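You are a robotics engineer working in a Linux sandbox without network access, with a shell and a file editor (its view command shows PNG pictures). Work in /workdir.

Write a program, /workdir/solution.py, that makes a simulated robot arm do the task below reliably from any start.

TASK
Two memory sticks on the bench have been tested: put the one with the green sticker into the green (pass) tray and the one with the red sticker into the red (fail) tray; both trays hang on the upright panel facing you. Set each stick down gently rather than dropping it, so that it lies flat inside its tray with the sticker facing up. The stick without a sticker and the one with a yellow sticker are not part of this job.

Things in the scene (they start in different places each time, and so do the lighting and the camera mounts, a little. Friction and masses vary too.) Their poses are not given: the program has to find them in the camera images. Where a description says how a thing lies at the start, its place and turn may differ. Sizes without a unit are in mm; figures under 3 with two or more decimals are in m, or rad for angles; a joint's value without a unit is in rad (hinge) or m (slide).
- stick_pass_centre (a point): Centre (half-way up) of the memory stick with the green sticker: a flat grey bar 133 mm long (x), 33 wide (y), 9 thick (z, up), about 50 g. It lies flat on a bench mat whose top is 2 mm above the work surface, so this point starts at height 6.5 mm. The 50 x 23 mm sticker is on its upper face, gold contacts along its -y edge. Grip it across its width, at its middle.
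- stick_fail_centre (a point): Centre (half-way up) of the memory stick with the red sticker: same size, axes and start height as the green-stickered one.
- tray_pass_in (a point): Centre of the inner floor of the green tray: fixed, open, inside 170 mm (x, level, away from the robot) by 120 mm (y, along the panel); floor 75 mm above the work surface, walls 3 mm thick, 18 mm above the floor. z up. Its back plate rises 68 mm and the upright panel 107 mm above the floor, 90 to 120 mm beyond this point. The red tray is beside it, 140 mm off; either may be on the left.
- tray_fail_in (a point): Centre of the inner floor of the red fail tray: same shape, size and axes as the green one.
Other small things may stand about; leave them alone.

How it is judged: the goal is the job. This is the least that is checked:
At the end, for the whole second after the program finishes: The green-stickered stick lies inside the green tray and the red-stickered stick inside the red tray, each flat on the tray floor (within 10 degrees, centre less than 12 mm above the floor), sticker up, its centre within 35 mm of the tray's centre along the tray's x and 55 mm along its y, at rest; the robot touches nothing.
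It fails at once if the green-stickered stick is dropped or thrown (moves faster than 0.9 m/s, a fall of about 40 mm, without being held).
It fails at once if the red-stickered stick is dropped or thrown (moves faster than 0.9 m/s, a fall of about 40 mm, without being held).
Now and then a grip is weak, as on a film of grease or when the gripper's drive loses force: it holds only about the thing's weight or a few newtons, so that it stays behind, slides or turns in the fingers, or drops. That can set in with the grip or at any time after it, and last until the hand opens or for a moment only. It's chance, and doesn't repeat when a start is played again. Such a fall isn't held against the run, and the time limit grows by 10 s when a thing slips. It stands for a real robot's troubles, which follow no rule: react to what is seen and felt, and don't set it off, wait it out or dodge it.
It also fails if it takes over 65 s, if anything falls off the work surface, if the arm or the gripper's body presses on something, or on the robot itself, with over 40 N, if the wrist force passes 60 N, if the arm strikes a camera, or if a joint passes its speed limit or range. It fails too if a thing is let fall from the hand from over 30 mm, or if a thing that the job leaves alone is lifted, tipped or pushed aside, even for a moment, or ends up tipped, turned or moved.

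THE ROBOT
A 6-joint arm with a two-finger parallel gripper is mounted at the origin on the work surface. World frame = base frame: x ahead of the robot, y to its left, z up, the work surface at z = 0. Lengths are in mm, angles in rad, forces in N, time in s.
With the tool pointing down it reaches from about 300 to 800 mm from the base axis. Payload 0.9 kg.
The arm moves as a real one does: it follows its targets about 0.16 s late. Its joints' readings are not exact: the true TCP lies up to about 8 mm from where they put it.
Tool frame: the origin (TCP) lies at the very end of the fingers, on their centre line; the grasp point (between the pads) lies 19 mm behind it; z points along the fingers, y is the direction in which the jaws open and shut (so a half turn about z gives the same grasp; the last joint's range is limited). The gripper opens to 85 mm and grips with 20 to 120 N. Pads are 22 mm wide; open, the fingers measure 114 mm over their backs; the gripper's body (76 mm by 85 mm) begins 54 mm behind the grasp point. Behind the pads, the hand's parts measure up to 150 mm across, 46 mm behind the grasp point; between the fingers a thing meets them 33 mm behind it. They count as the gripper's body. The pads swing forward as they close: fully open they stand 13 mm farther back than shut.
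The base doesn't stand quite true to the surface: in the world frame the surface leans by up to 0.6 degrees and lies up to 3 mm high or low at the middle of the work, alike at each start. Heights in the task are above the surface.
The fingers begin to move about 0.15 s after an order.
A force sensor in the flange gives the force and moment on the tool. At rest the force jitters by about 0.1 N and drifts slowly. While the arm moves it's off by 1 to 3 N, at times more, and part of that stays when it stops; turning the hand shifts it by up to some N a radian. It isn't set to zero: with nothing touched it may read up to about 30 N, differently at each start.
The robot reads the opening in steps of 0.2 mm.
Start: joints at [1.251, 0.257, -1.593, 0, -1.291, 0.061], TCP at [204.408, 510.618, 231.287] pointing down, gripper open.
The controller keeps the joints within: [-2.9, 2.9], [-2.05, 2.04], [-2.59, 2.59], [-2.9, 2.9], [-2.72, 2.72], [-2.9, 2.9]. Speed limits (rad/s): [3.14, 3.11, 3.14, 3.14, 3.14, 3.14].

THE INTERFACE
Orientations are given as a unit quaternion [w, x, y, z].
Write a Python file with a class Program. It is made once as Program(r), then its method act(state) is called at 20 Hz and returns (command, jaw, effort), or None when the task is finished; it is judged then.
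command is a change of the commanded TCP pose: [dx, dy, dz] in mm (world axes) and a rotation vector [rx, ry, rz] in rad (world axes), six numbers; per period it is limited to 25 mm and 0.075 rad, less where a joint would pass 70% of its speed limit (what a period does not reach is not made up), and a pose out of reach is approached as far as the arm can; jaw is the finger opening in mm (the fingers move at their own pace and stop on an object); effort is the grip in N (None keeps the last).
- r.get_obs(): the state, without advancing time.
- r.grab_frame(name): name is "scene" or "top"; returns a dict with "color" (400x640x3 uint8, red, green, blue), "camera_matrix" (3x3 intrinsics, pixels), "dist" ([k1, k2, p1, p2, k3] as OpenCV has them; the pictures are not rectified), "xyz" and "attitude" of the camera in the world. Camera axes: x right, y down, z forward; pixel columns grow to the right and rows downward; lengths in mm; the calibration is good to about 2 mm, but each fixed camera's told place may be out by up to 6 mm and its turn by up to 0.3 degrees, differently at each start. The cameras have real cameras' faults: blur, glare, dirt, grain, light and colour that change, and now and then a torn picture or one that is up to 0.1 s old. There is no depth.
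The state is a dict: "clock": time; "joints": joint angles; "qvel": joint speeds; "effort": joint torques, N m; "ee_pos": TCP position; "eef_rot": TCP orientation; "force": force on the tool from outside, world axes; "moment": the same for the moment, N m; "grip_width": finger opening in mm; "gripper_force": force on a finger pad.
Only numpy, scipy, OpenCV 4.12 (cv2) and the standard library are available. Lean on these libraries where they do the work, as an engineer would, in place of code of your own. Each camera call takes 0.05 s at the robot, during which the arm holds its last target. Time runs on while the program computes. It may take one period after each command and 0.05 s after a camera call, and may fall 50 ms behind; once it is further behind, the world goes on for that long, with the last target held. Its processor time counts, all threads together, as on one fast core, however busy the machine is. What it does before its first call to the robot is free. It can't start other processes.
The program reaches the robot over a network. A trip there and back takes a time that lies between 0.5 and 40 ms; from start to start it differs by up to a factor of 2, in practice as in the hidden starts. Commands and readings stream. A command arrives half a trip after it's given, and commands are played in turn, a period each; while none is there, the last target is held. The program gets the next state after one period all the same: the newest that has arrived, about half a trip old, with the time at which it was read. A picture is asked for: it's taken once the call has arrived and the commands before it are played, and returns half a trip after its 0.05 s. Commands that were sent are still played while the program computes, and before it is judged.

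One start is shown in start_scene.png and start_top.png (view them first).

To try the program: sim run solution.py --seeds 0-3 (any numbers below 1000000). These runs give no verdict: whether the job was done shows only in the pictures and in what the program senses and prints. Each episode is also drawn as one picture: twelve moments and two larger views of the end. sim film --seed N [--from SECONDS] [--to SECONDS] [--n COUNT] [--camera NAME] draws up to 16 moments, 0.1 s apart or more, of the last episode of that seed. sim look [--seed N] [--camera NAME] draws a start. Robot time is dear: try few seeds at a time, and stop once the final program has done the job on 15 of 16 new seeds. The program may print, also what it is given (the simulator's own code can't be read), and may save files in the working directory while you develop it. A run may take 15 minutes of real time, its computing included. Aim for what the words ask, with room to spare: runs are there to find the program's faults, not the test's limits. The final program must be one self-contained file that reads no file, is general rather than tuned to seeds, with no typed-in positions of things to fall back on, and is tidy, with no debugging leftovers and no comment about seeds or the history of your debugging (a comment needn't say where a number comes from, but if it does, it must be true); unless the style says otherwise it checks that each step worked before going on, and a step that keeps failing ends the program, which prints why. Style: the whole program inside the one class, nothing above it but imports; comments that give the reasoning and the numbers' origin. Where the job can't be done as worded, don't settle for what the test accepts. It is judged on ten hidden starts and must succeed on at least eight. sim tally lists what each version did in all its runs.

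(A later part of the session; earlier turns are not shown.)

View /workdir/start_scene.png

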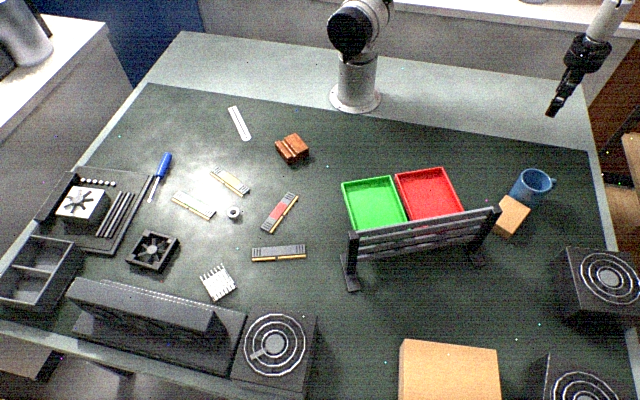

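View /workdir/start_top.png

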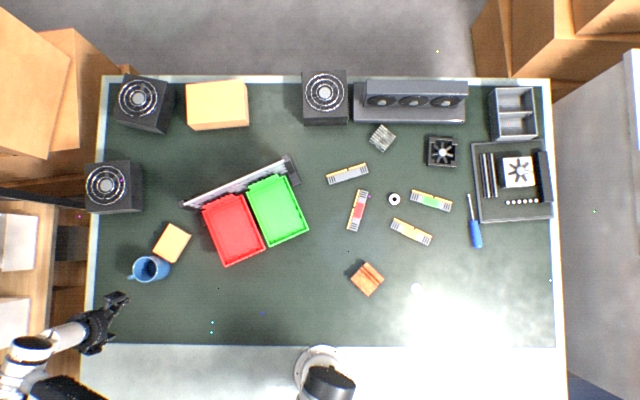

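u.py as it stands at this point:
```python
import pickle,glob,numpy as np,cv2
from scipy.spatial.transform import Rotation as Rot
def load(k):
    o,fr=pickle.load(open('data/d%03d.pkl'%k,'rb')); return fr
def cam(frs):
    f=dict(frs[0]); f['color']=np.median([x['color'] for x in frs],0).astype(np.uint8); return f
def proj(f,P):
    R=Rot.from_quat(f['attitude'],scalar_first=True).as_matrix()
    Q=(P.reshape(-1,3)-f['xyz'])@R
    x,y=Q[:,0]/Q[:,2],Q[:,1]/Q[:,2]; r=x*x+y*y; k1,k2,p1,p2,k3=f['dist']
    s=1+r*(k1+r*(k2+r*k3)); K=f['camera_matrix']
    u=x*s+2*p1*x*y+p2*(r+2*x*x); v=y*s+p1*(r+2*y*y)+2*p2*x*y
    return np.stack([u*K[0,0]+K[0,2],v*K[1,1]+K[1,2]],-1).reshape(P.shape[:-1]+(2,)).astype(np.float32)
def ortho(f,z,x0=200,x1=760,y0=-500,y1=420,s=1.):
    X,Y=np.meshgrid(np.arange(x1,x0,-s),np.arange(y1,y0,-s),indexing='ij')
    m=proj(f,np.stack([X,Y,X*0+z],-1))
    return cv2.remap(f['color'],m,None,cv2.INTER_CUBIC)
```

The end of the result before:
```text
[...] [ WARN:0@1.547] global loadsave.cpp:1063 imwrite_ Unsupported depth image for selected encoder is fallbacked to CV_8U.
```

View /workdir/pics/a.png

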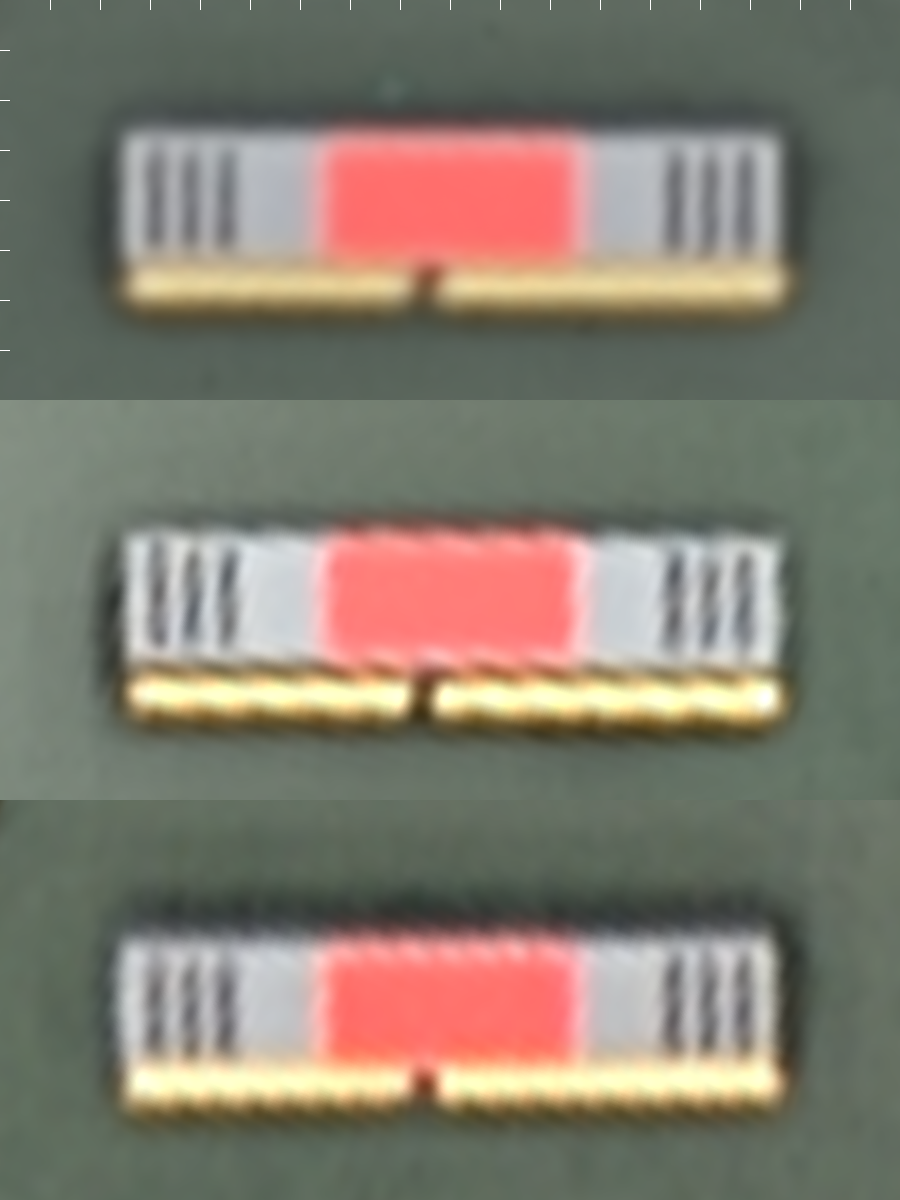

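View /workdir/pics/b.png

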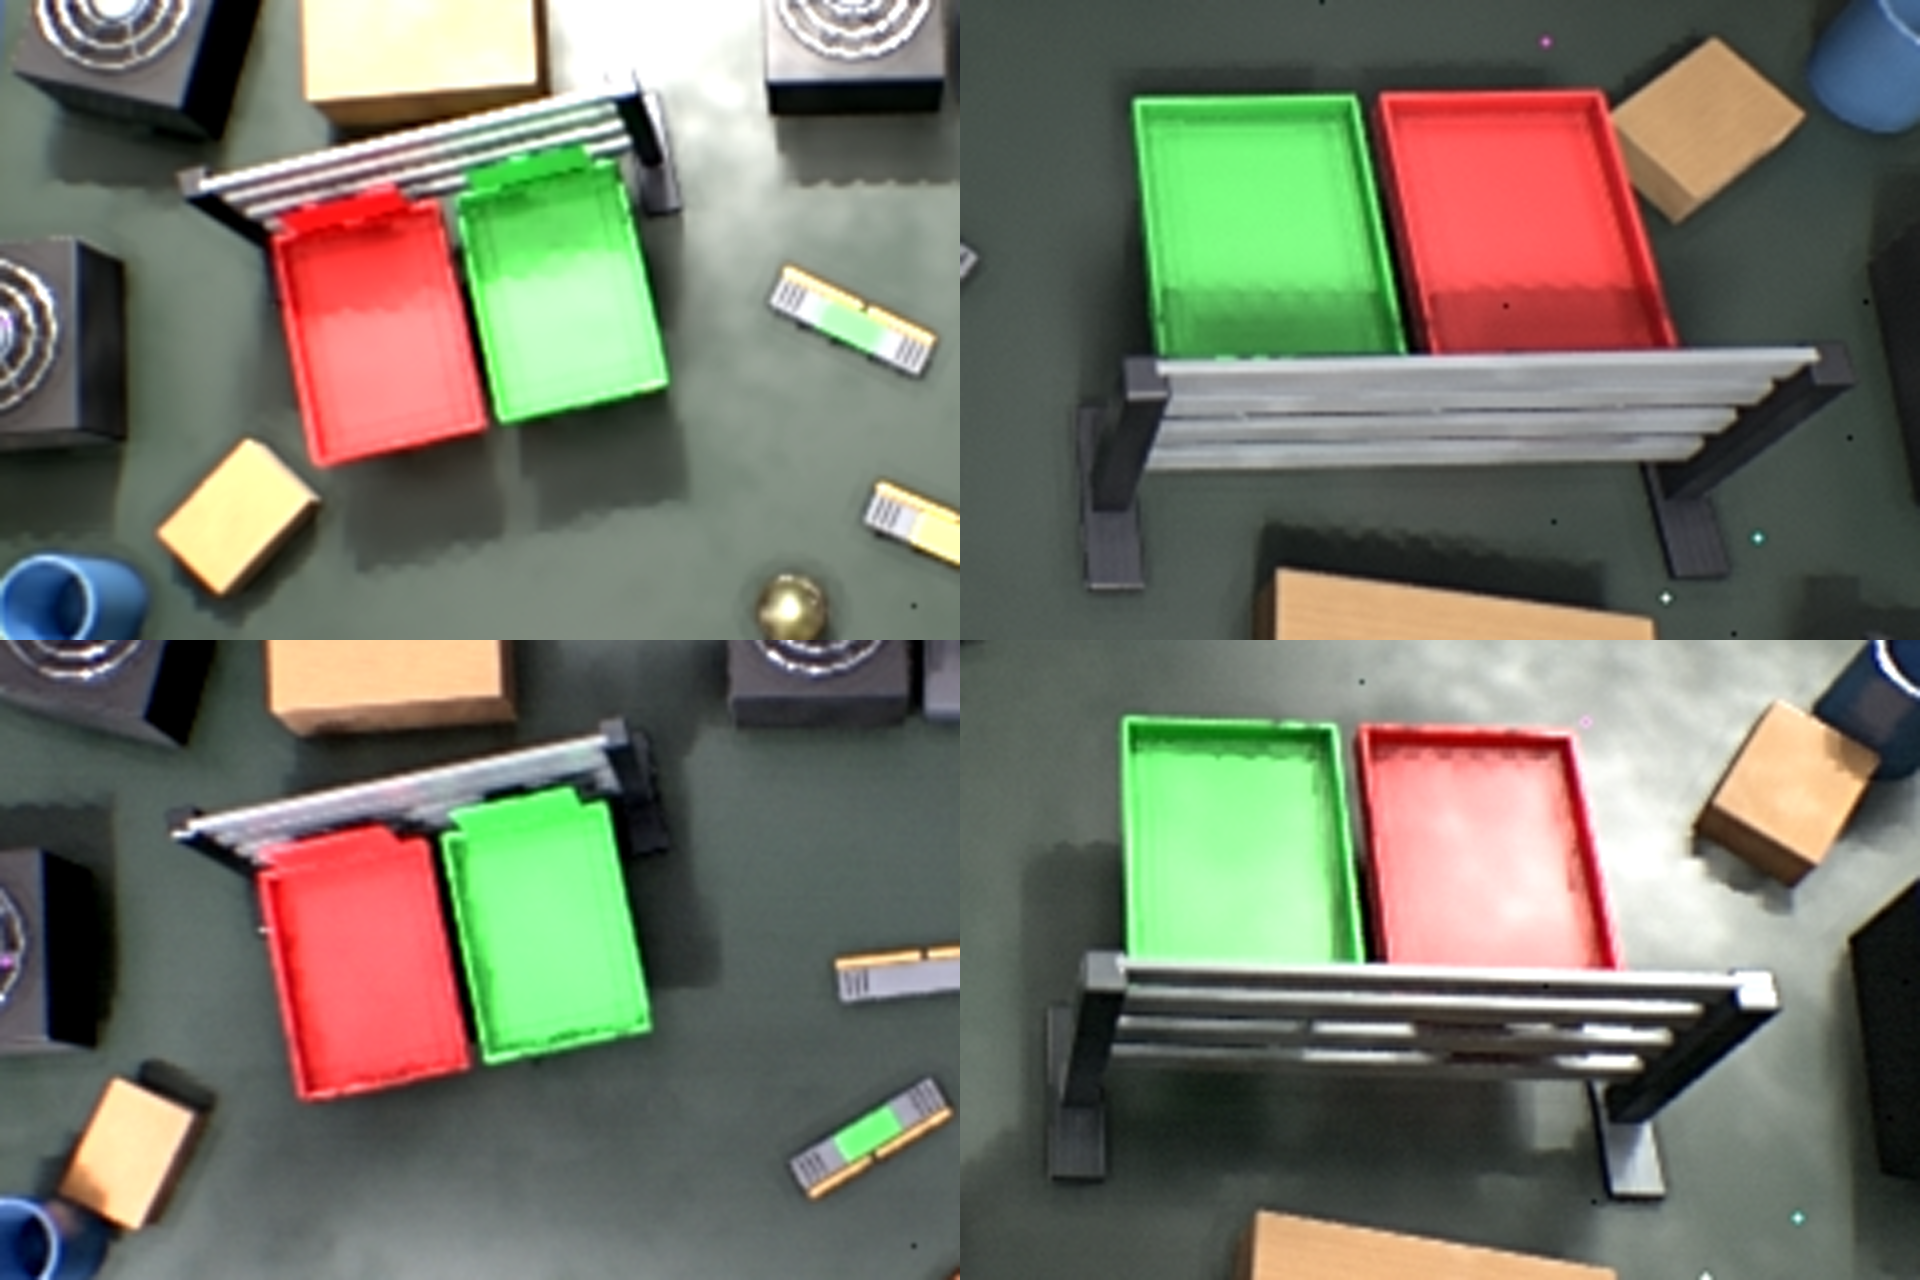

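```bash
cd /workdir; cat > vis.py <<'E'
import itertools

import cv2
import numpy as np
from scipy import ndimage, optimize
from scipy.spatial.transform import Rotation


class Program:
    MAT_Z, FLOOR_Z, RIM_Z = 2.0, 75.0, 93.0
    LENGTH, WIDTH, THICK = 133.0, 33.0, 9.0
    PAINT = {"green": (95, 225, 105), "red": (255, 105, 105), "mat": (85, 98, 88)}
    RACK = np.array(
        [[-88, 88, y - 63, y + 63, 72, 93] for y in (-70, 70)]
        + [[85, 122, -165, 165, 65, 182]]
        + [[98, 122, y - 12, y + 12, 0, 185] for y in (-160, 160)]
        + [[40, 180, y - 17, y + 17, 0, 12] for y in (-160, 160)], float)
    BENCH = (150.0, 800.0, -560.0, 560.0)

    def __init__(self, r):
        cv2.setNumThreads(1)
        self.r = r
        self.templates = {(c, g): self._draw_stick(c, g) for c in ("green", "red") for g in self.PAINT}

    @staticmethod
    def _frame(pose):
        c, s = np.cos(pose[2]), np.sin(pose[2])
        return np.array([[c, -s, pose[0]], [s, c, pose[1]], [0, 0, 1]])

    def _to_world(self, pose, xy):
        f = self._frame(pose)
        return np.asarray(xy, float) @ f[:2, :2].T + f[:2, 2]

    def _to_local(self, pose, xy):
        f = self._frame(pose)
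        return (np.asarray(xy, float) - f[:2, 2]) @ f[:2, :2]

    def _view(self, frames):
        f = frames[-1]
        rot = Rotation.from_quat(np.roll(f["attitude"], -1)).as_matrix().T
        image = np.median([g["color"] for g in frames], axis=0).astype(np.float32)
        return {"image": image, "K": np.array(f["camera_matrix"], float), "dist": np.array(f["dist"], float),
                "R": rot, "xyz": np.array(f["xyz"], float)}

    def _rectify(self, view, z, pose, box, step):
        """The picture as it lies on the level plane z: box (x0, x1, y0, y1) in pose's frame, columns along x."""
        grid = self._frame(pose) @ [[step, 0, box[0]], [0, step, box[2]], [0, 0, 1]]
        plane = view["R"] @ np.column_stack([[1, 0, 0], [0, 1, 0], [0, 0, z] - view["xyz"]])
        size = (int((box[1] - box[0]) / step) + 1, int((box[3] - box[2]) / step) + 1)
        u, v = cv2.initUndistortRectifyMap(view["K"], view["dist"], np.linalg.inv(plane @ grid), np.eye(3), size, cv2.CV_32FC1)
        return cv2.remap(view["image"], u, v, cv2.INTER_LINEAR, borderMode=cv2.BORDER_REPLICATE)

    def _hidden(self, view, z, pose, box, step, shape):
        """Mask, on the grid of _rectify, of what the rack hides of the plane z."""
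        mask = np.zeros(shape[:2], np.uint8)
        eye = view["xyz"]
        for b in self.RACK[self.RACK[:, 4 if z > self.FLOOR_Z else 5] > z] if z < self.FLOOR_Z else self.RACK[2:5]:
            corners = np.array(list(itertools.product(b[:2] + [-5, 5], b[2:4] + [-5, 5], np.maximum(b[4:], z))))
            xy = self._to_world(view["rack"], corners[:, :2])
            xy = eye[:2] + (xy - eye[:2]) * ((eye[2] - z) / (eye[2] - corners[:, 2:]))
            pixels = (self._to_local(pose, xy) - [box[0], box[2]]) / step
            cv2.fillConvexPoly(mask, cv2.convexHull(np.round(pixels).astype(np.int32)), 1)
        return mask > 0

    @staticmethod
    def _tint(image, colour):
        r, g, b = np.moveaxis(image, -1, 0)
        return g - np.maximum(r, b) if colour == "green" else r - np.maximum(g, b) - np.abs(g - b)

    # ---- trays
    def _find_rack(self, views):
        step, centres = 4.0, {}
        flat = [self._rectify(v, self.RIM_Z, (0, 0, 0), self.BENCH, step) for v in views]
        for colour in ("green", "red"):
            tint = np.max([self._tint(f, colour) for f in flat], axis=0)
            mask = cv2.morphologyEx((tint > 40).astype(np.uint8), cv2.MORPH_OPEN, np.ones((2, 2), np.uint8))
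            contours = cv2.findContours(mask, cv2.RETR_EXTERNAL, cv2.CHAIN_APPROX_SIMPLE)[0]
            hull = max(map(cv2.convexHull, contours), key=cv2.contourArea, default=None)
            if hull is None or cv2.contourArea(hull) * step ** 2 < 0.4 * 176 * 126:
                return None
            m = cv2.moments(hull)
            centres[colour] = np.array([m["m10"], m["m01"]]) / m["m00"] * step + self.BENCH[::2]
        middle, across = (centres["green"] + centres["red"]) / 2, centres["green"] - centres["red"]
        sign = np.sign(middle[0] * across[1] - middle[1] * across[0])
        sides = {"green": 70 * sign, "red": -70 * sign}
        guess = np.array([*middle, np.arctan2(-across[0] * sign, across[1] * sign)])
        fits = [self._fit_rack(v, guess, sides) for v in views]
        return sides, fits, guess

    def _fit_rack(self, view, guess, sides):
        box, step = (-160, 120, -210, 210), 2.0
        eye = self._to_local(guess, view["xyz"][:2])
        edges = []
        along, across = np.linspace(-80, 10, 16), np.linspace(-55, 55, 24)
        flat = {z: self._rectify(view, z, guess, box, step) for z in (72, 93)}
        for colour, y in sides.items():
            tints = {z: np.clip(cv2.GaussianBlur(self._tint(f, colour), (0, 0), 1.0), 0, None) for z, f in flat.items()}
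            for points, normal in ((np.c_[np.full(24, -88), y + across], (-1, 0)),
                                   (np.c_[along, np.full(16, y - 63)], (0, -1)),
                                   (np.c_[along, np.full(16, y + 63)], (0, 1))):
                facing = (eye - points[0]) @ normal > 0
                edges.append((tints[72 if facing else 93], points, np.array(normal)))

        def contrast(poses, gap):
            c, s = np.cos(poses[:, 2:] / 100), np.sin(poses[:, 2:] / 100)
            total = 0
            for tint, points, normal in edges:
                for side in (-1, 1):
                    x, y = (points + side * gap * normal).T
                    u, v = c * x - s * y + poses[:, :1] - box[0], s * x + c * y + poses[:, 1:2] - box[2]
                    total = total - side * ndimage.map_coordinates(tint, [v / step, u / step], order=1).mean(axis=1)
            return total / len(edges)

        grid = np.array(list(itertools.product(range(-30, 31, 6), range(-18, 19, 6), range(-20, 21, 5))), float)
        start = grid[np.argmax(contrast(grid, 7))]
        fit = optimize.minimize(lambda p: -contrast(p[None], 3.5)[0], start, method="Nelder-Mead",
                                options={"initial_simplex": start + 3 * np.eye(4, 3), "xatol": 0.3, "fatol": 0.3})
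        return np.array([*self._to_world(guess, fit.x[:2]), guess[2] + fit.x[2] / 100]), -fit.fun

    # ---- sticks
    @staticmethod
    def _features(image, hidden):
        r, g, b = cv2.split(image)
        raw = cv2.merge([(r + g + b) / 3, r - g, 0.6 * ((r + g) / 2 - b)])
        seen = cv2.merge([(~hidden).astype(np.float32)] * 3)
        mean = cv2.GaussianBlur(raw * seen, (0, 0), 5) / (cv2.GaussianBlur(seen, (0, 0), 5) + 1e-3)
        return (raw - mean) * seen

    def _draw_stick(self, colour, ground):
        x, y = np.meshgrid(np.arange(-110, 110.1, 0.5), np.arange(-60, 60.1, 0.5))
        image = np.full(x.shape + (3,), self.PAINT[ground], np.float32)
        bar = (np.abs(x) <= self.LENGTH / 2) & (np.abs(y) <= self.WIDTH / 2)
        image[bar] = (180, 183, 188)
        image[bar & (y < -9.5) & (np.abs(x + 5) > 2)] = (250, 215, 140)
        for groove in (45, 52, 59):
            image[(np.abs(np.abs(x) - groove) <= 1.2) & (np.abs(y - 3.5) <= 10)] = 80
        image[(np.abs(x) <= 25) & (np.abs(y - 3.5) <= 11.5)] = self.PAINT[colour]
        image = np.ascontiguousarray(cv2.GaussianBlur(image, (0, 0), 3)[::4, ::4])
        return self._features(image, np.zeros(image.shape[:2], bool))[18:-18, 18:-18].copy()

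    def _fit_stick(self, view, colour, ground, z, near, reach, yaws):
        template = self.templates[colour, ground]
        half = 2 * ((80 + reach) // 2 + 8)
        box, pose = (-half, half, -half, half), (near[0], near[1], 0)
        image = self._rectify(view, z, pose, box, 2.0)
        hidden = self._hidden(view, z, pose, box, 2.0, image.shape)
        features = self._features(image, hidden)
        rows, cols = template.shape[:2]

        def cut(source, p, margin):
            corner = [[1, 0, -(cols // 2) - margin], [0, 1, -(rows // 2) - margin], [0, 0, 1]]
            warp = self._frame(((p[0] + half) / 2, (p[1] + half) / 2, p[2])) @ corner
            return cv2.warpAffine(source, warp[:2], (cols + 2 * margin, rows + 2 * margin),
                                  flags=cv2.INTER_LINEAR | cv2.WARP_INVERSE_MAP)

        best, margin = (-1, None), int(reach // 2)
        for yaw in yaws:
            scores = cv2.matchTemplate(cut(features, (0, 0, yaw), margin), template, cv2.TM_CCORR)
            _, score, _, at = cv2.minMaxLoc(scores)
            if score > best[0]:
                best = score, np.array([*self._to_world((0, 0, yaw), 2.0 * (np.array(at) - margin)), 50 * yaw])

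        def match(p):
            patch = cut(features, (p[0], p[1], p[2] / 50), 0)
            return np.vdot(patch, template) / (np.linalg.norm(patch) * np.linalg.norm(template) + 1e-6)

        fit = optimize.minimize(lambda p: -match(p), best[1], method="Nelder-Mead",
                                options={"initial_simplex": best[1] + 2 * np.eye(4, 3), "xatol": 0.1, "fatol": 1e-3})
        local = fit.x / [1, 1, 50]
        seen = cut((~hidden).astype(np.float32), local, 0)
        tint = self._tint(cut(image, local, 0), colour)
        x, y = np.meshgrid(2 * (np.arange(cols) - cols // 2), 2 * (np.arange(rows) - rows // 2))
        face = (np.abs(y - 3.5) < 8) & (seen > 0.9)
        sticker, grey = tint[face & (np.abs(x) < 21)], tint[face & (np.abs(x) > 30) & (np.abs(x) < 62)]
        excess = np.median(sticker) - np.median(grey) if min(sticker.size, grey.size) > 5 else 0.0
        return {"pose": local + [near[0], near[1], 0], "match": -fit.fun, "seen": seen.mean(), "tint": excess}

    def _sticker_spots(self, view, colour, z):
        step = 3.0
        image = self._rectify(view, z, (0, 0, 0), self.BENCH, step)
        seen = (~self._hidden(view, z, (0, 0, 0), self.BENCH, step, image.shape)).astype(np.float32)
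        tint = np.maximum(self._tint(image, colour), 0) * seen
        around = cv2.GaussianBlur(tint, (0, 0), 9) / (cv2.GaussianBlur(seen, (0, 0), 9) + 1e-3)
        spots = cv2.GaussianBlur((tint - around) * seen, (0, 0), 2.5)
        peaks = np.argwhere((spots == cv2.dilate(spots, np.ones((21, 21), np.uint8))) & (spots > 5))
        peaks = sorted(peaks, key=lambda p: -spots[tuple(p)])[:3]
        return [p[::-1] * step + self.BENCH[::2] for p in peaks]
E
cat > t2.py <<'E'
import sys,time
from u import *
from vis import Program
np.set_printoptions(precision=2,suppress=True)
p=Program(None)
for k in range(int(sys.argv[1]),int(sys.argv[2])):
    fr=load(k); t=time.process_time()
    V=[p._view(fr[n][:3]) for n in ('top','scene')]
    sides,fits,guess=p._find_rack(V)
    print(k,'rack',guess,*[(f[0],round(f[1])) for f in fits],'%.2f'%(time.process_time()-t))
    for v,f in zip(V,fits): v['rack']=f[0]
    for c in ('green','red'):
        for v,n in zip(V,'TS'):
            for s in p._sticker_spots(v,c,11):
                f=p._fit_stick(v,c,'mat',11,s,26,np.arange(0,6.28,.1309))
                print('   ',c,n,f['pose'],'m %.2f seen %.2f tint %.0f'%(f['match'],f['seen'],f['tint']))
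    print('%.2f'%(time.process_time()-t))
E
python3 t2.py 0 16
```

```text
0 rack [531.36 132.99   0.17] (array([528.34, 133.51,   0.21]), 59) (array([516.34, 133.31,   0.21]), 81) 0.09
    green T [496.16 -26.32   3.7 ] m 0.61 seen 0.68 tint 101
    green T [430.7   70.1    0.36] m 0.17 seen 0.62 tint 10
    green S [484.96 -28.78   3.71] m 0.62 seen 0.60 tint 112
    green S [ 529.93 -449.04    3.22] m 0.37 seen 1.00 tint 2
    green S [ 703.71 -446.65    1.46] m 0.21 seen 1.00 tint 7
    red T [ 526.13 -208.61    5.28] m 0.85 seen 1.00 tint 162
    red T [481.61 296.97   3.41] m 0.22 seen 0.66 tint 7
    red T [780.83 378.38   1.68] m 0.37 seen 1.00 tint 1
    red S [ 516.87 -209.97    5.29] m 0.87 seen 1.00 tint 153
    red S [425.28 488.25   0.27] m 0.27 seen 1.00 tint -18
    red S [ 821.34 -290.87    1.57] m 0.37 seen 1.00 tint -5
0.78
1 rack [492.21 318.82   0.43] (array([479.11, 317.79,   0.44]), 59) (array([493.03, 309.63,   0.43]), 52) 0.08
    green T [444.71 -55.51   0.36] m 0.72 seen 1.00 tint 49
    green T [744.58 361.48   1.67] m 0.20 seen 1.00 tint 1
    green T [749.25 316.98   1.68] m 0.22 seen 1.00 tint 1
    green S [455.12 -65.34   0.37] m 0.85 seen 1.00 tint 128
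    red T [ 477.01 -346.37    5.84] m 0.78 seen 1.00 tint 114
    red T [ 306.64 -126.85    0.88] m 0.23 seen 1.00 tint 23
    red T [393.69 544.48   0.2 ] m 0.28 seen 1.00 tint 16
    red S [ 488.49 -354.48    5.85] m 0.88 seen 1.00 tint 182
    red S [ 273.47 -109.12    0.87] m 0.34 seen 1.00 tint 22
    red S [ 281.29 -173.3     3.93] m 0.26 seen 1.00 tint 31
0.70
2 rack [548.68 318.28   0.23] (array([538.93, 310.93,   0.22]), 82) (array([538.9 , 315.08,   0.2 ]), 88) 0.07
    green T [ 368.27 -415.32    2.85] m 0.77 seen 1.00 tint 115
    green T [ 641.87 -473.2     0.12] m 0.26 seen 1.00 tint -3
    green T [ 593.11 -298.37    1.3 ] m 0.23 seen 1.00 tint 1
    green S [ 366.26 -403.19    2.86] m 0.75 seen 1.00 tint 122
    green S [397.78 533.51  -0.05] m 0.18 seen 1.00 tint 26
    green S [ 774.   -493.29    0.01] m 0.25 seen 1.00 tint 13
    red T [574.98   9.2    2.1 ] m 0.81 seen 1.00 tint 143
    red T [ 326.76 -130.56    0.77] m 0.27 seen 1.00 tint 34
    red T [809.83 323.11   4.81] m 0.41 seen 1.00 tint -1
    red S [571.25  16.72   2.11] m 0.77 seen 1.00 tint 134
    red S [350.14 460.34   5.18] m 0.15 seen 0.68 tint 65
    red S [ 278.24 -161.41    3.92] m 0.26 seen 1.00 tint 30
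0.81
3 rack [491.23 214.31   0.42] (array([485.27, 208.56,   0.35]), 70) (array([494.76, 217.27,   0.35]), 87) 0.08
    green T [ 568.59 -330.63    5.48] m 0.81 seen 1.00 tint 109
    green T [ 711.78 -522.8     0.18] m 0.25 seen 1.00 tint 3
    green S [ 572.57 -322.87    5.48] m 0.83 seen 1.00 tint 126
    green S [359.91  80.04   5.98] m 0.10 seen 0.70 tint 8
    green S [325.25 181.25   2.9 ] m 0.15 seen 0.63 tint -8
    red T [ 491.15 -167.6     5.43] m 0.82 seen 1.00 tint 154
    red T [ 292.54 -176.57    5.5 ] m 0.28 seen 1.00 tint 39
    red T [317.67 253.52   1.13] m 0.12 seen 0.95 tint 17
    red S [ 495.07 -161.02    5.43] m 0.79 seen 1.00 tint 159
    red S [ 278.07 -175.89    1.11] m 0.25 seen 1.00 tint 32
    red S [ 273.59 -107.17    0.85] m 0.35 seen 1.00 tint 26
0.76
4 rack [596.49 311.33   0.21] (array([587.15, 307.62,   0.21]), 88) (array([581.  , 306.59,   0.22]), 75) 0.06
    green T [579.54  14.59   1.3 ] m 0.80 seen 1.00 tint 105
    green T [ 748.18 -335.94    1.65] m 0.23 seen 1.00 tint 19
    green T [ 703.21 -512.88    0.17] m 0.23 seen 1.00 tint 0
    green S [577.83   9.99   1.3 ] m 0.71 seen 1.00 tint 90
    green S [ 767.83 -351.33    1.56] m 0.18 seen 1.00 tint 6
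    red T [ 676.16 -202.74    0.69] m 0.83 seen 1.00 tint 134
    red T [ 320.61 -135.67    2.39] m 0.28 seen 1.00 tint 36
    red S [ 675.44 -208.33    0.69] m 0.87 seen 1.00 tint 160
    red S [ 292.11 -147.55    2.42] m 0.21 seen 1.00 tint 30
0.62
5 rack [592.45 203.61   0.38] (array([582.44, 194.02,   0.39]), 49) (array([583.  , 197.42,   0.39]), 92) 0.07
    green T [ 493.65 -193.87    4.14] m 0.69 seen 1.00 tint 39
    green S [ 497.1  -199.89    4.15] m 0.82 seen 1.00 tint 116
    green S [ 195.58 -318.94    0.66] m 0.40 seen 1.00 tint 2
    green S [ 745.53 -348.31    4.63] m 0.20 seen 1.00 tint -1
    red T [ 668.47 -133.      1.86] m 0.76 seen 1.00 tint 99
    red T [ 286.93 -159.39    0.74] m 0.25 seen 1.00 tint 55
    red T [511.78 538.34   1.27] m 0.23 seen 1.00 tint 7
    red S [ 674.64 -135.92    1.86] m 0.73 seen 1.00 tint 116
    red S [ 273.66 -177.12    3.91] m 0.29 seen 1.00 tint 37
    red S [ 268.35 -113.65    0.85] m 0.34 seen 1.00 tint 19
0.68
6 rack [534.6  191.91   0.42] (array([527.23, 185.9 ,   0.4 ]), 86) (array([531.76, 188.78,   0.42]), 71) 0.07
    green T [517.07 -21.42   3.96] m 0.81 seen 0.99 tint 115
    green T [584.24 575.95   4.71] m 0.15 seen 1.00 tint 4
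    green T [ 525.87 -480.62    0.08] m 0.37 seen 1.00 tint 5
    green S [524.01 -20.55   3.95] m 0.82 seen 1.00 tint 103
    green S [411.38 548.07   6.03] m 0.28 seen 1.00 tint 13
    green S [ 458.37 -425.24    0.29] m 0.41 seen 1.00 tint 1
    red T [ 640.29 -146.74    3.14] m 0.79 seen 1.00 tint 148
    red T [ 321.13 -141.06    2.41] m 0.28 seen 1.00 tint 23
    red T [775.59 356.89   4.82] m 0.43 seen 1.00 tint 2
    red S [ 646.68 -144.2     3.15] m 0.82 seen 1.00 tint 123
    red S [ 237.   -148.4     0.73] m 0.34 seen 1.00 tint 29
    red S [ 276.88 -109.02    0.84] m 0.28 seen 1.00 tint 28
0.81
7 rack [598.37 286.24   0.25] (array([588.99, 278.74,   0.26]), 73) (array([585.68, 286.91,   0.25]), 93) 0.07
    green T [604.8   -7.06   1.15] m 0.67 seen 1.00 tint 63
    green T [ 713.98 -518.      0.18] m 0.24 seen 1.00 tint -4
    green T [ 653.76 -470.21    0.08] m 0.35 seen 1.00 tint 2
    green S [600.51  -2.48   1.14] m 0.85 seen 1.00 tint 139
    red T [ 508.49 -336.16    6.21] m 0.82 seen 1.00 tint 139
    red T [ 295.7  -173.3     5.53] m 0.28 seen 1.00 tint 37
    red S [ 500.66 -330.68    6.21] m 0.91 seen 1.00 tint 192
    red S [ 261.96 -103.45    0.83] m 0.36 seen 1.00 tint 13
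    red S [ 272.87 -164.14    3.56] m 0.29 seen 1.00 tint 43
0.63
8 rack [495.18 209.86   0.33] (array([484.24, 205.28,   0.33]), 86) (array([495.82, 207.26,   0.32]), 79) 0.07
    green T [556.15 -68.74   1.37] m 0.79 seen 1.00 tint 97
    green S [566.29 -65.86   1.37] m 0.54 seen 1.00 tint 44
    red T [ 647.97 -214.43    2.86] m 0.81 seen 1.00 tint 146
    red T [ 320.88 -145.91    2.39] m 0.34 seen 1.00 tint 24
    red T [361.38 545.1    3.41] m 0.33 seen 1.00 tint -9
    red S [ 655.56 -208.88    2.86] m 0.42 seen 1.00 tint 19
    red S [ 307.68 -146.      2.42] m 0.22 seen 1.00 tint 17
    red S [ 778.8  -317.9     1.55] m 0.22 seen 1.00 tint 0
0.57
9 rack [473.4  129.69   0.42] (array([467.58, 118.29,   0.4 ]), 44) (array([461.12, 126.56,   0.4 ]), 90) 0.07
    green T [462.5  -92.03   5.83] m 0.24 seen 1.00 tint 8
    green T [335.44 252.97   4.12] m 0.18 seen 0.94 tint 3
    green T [ 715.99 -515.49    0.18] m 0.24 seen 1.00 tint 7
    green S [ 620.87 -157.73    5.59] m 0.82 seen 1.00 tint 108
    green S [ 731.15 -515.21    4.8 ] m 0.24 seen 1.00 tint 9
    red T [ 544.71 -255.59    5.46] m 0.66 seen 1.00 tint 52
    red T [ 324.2  -126.81    0.9 ] m 0.26 seen 1.00 tint 5
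    red T [436.21 470.77   0.44] m 0.31 seen 1.00 tint 0
    red S [ 539.75 -251.58    5.47] m 0.87 seen 1.00 tint 136
    red S [ 270.17 -104.06    0.84] m 0.35 seen 1.00 tint 22
    red S [ 230.45 -142.68    0.7 ] m 0.33 seen 1.00 tint 35
0.75
10 rack [580.47 273.24   0.23] (array([570.45, 268.44,   0.23]), 84) (array([574.69, 273.3 ,   0.23]), 71) 0.08
    green T [439.13 -52.45   5.28] m 0.83 seen 1.00 tint 133
    green S [443.82 -46.78   5.28] m 0.83 seen 1.00 tint 132
    red T [ 517.61 -261.04    4.57] m 0.85 seen 1.00 tint 161
    red T [ 301.24 -155.58    3.93] m 0.25 seen 1.00 tint 59
    red T [790.21 429.41   3.25] m 0.33 seen 0.97 tint -2
    red S [ 522.16 -256.42    4.57] m 0.88 seen 1.00 tint 168
    red S [ 274.48 -100.33    0.82] m 0.35 seen 1.00 tint 20
    red S [ 280.42 -161.4     3.91] m 0.27 seen 1.00 tint 33
0.57
11 rack [490.56 131.39   0.37] (array([491.77, 137.24,   0.21]), 16) (array([492.34, 127.59,   0.21]), 72) 0.07
    green T [777.29 255.43   4.82] m 0.30 seen 1.00 tint 0
    green T [ 770.93 -346.66    1.57] m 0.22 seen 1.00 tint 4
    green T [ 604.31 -473.76    0.08] m 0.40 seen 0.95 tint -0
    green S [ 530.28 -299.06    0.59] m 0.84 seen 1.00 tint 128
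    green S [ 731.06 -524.64    4.8 ] m 0.22 seen 1.00 tint 4
    red T [ 571.23 -374.51    3.28] m 0.49 seen 1.00 tint 26
    red S [ 577.   -375.16    3.28] m 0.81 seen 1.00 tint 158
    red S [ 269.47 -164.78    0.72] m 0.19 seen 1.00 tint 32
0.57
12 rack [470.22 242.47   0.42] (array([458.23, 241.38,   0.42]), 77) (array([466.52, 235.88,   0.43]), 82) 0.07
    green T [ 444.58 -381.21    1.24] m 0.46 seen 1.00 tint 0
    green S [ 450.82 -383.76    4.38] m 0.80 seen 1.00 tint 92
    red T [ 520.61 -107.05    5.21] m 0.73 seen 1.00 tint 102
    red T [ 322.75 -136.36    2.38] m 0.32 seen 1.00 tint 13
    red T [354.47 512.98   2.43] m 0.28 seen 1.00 tint 12
    red S [ 527.17 -109.55    5.21] m 0.82 seen 1.00 tint 141
    red S [ 275.91 -105.09    3.97] m 0.30 seen 1.00 tint 24
    red S [ 309.1  -142.44    2.47] m 0.26 seen 1.00 tint 37
0.57
13 rack [563.91 242.17   0.35] (array([556.64, 238.37,   0.35]), 53) (array([551.65, 235.98,   0.34]), 90) 0.08
    green T [634.25 -41.     1.36] m 0.86 seen 1.00 tint 124
    green T [ 524.8  -293.99    3.69] m 0.24 seen 1.00 tint 10
    green T [ 720.37 -513.54    0.17] m 0.25 seen 1.00 tint 1
    green S [626.69 -44.75   1.36] m 0.74 seen 1.00 tint 95
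    green S [ 768.82 -502.91    0.03] m 0.25 seen 1.00 tint 15
    red T [ 495.38 -216.79    0.35] m 0.89 seen 1.00 tint 165
    red T [302.04 -97.42   3.94] m 0.32 seen 1.00 tint 30
    red T [ 283.03 -151.67    2.37] m 0.23 seen 1.00 tint 45
    red S [ 485.92 -218.91    0.35] m 0.86 seen 1.00 tint 144
    red S [ 276.67 -166.29    3.93] m 0.26 seen 1.00 tint 30
    red S [ 268.89 -104.87    0.88] m 0.33 seen 1.00 tint 23
0.74
14 rack [480.26 263.02   0.42] (array([467.42, 261.13,   0.42]), 70) (array([475.92, 258.4 ,   0.42]), 98) 0.07
    green T [ 572.82 -279.25    0.96] m 0.55 seen 1.00 tint 36
    green T [358.29 505.08   4.34] m 0.33 seen 1.00 tint -2
    green S [ 577.66 -277.41    0.95] m 0.76 seen 1.00 tint 89
    green S [320.   567.71   2.77] m 0.27 seen 0.83 tint 1
    green S [ 779.86 -498.22    0.07] m 0.30 seen 1.00 tint 14
    red T [ 405.43 -169.76    4.18] m 0.73 seen 1.00 tint 81
    red T [ 307.27 -136.52    2.08] m 0.23 seen 1.00 tint 2
    red S [ 410.61 -169.72    4.18] m 0.82 seen 1.00 tint 102
0.55
15 rack [548.16 147.27   0.2 ] (array([535.08, 151.2 ,   0.21]), 71) (array([540.44, 146.26,   0.2 ]), 89) 0.07
    green T [ 667.78 -233.9     5.23] m 0.41 seen 1.00 tint 0
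    green T [391.24 532.15   4.39] m 0.34 seen 1.00 tint -25
    green S [ 669.69 -232.04    2.08] m 0.79 seen 1.00 tint 133
    red T [540.78 -10.09   1.01] m 0.67 seen 0.67 tint 135
    red T [ 313.79 -134.73    0.81] m 0.28 seen 1.00 tint 56
    red S [543.34 -11.21   1.04] m 0.62 seen 0.52 tint 180
    red S [ 282.95 -165.98    3.49] m 0.32 seen 1.00 tint 47
    red S [ 272.48 -102.43    3.99] m 0.31 seen 1.00 tint 19
0.57
```

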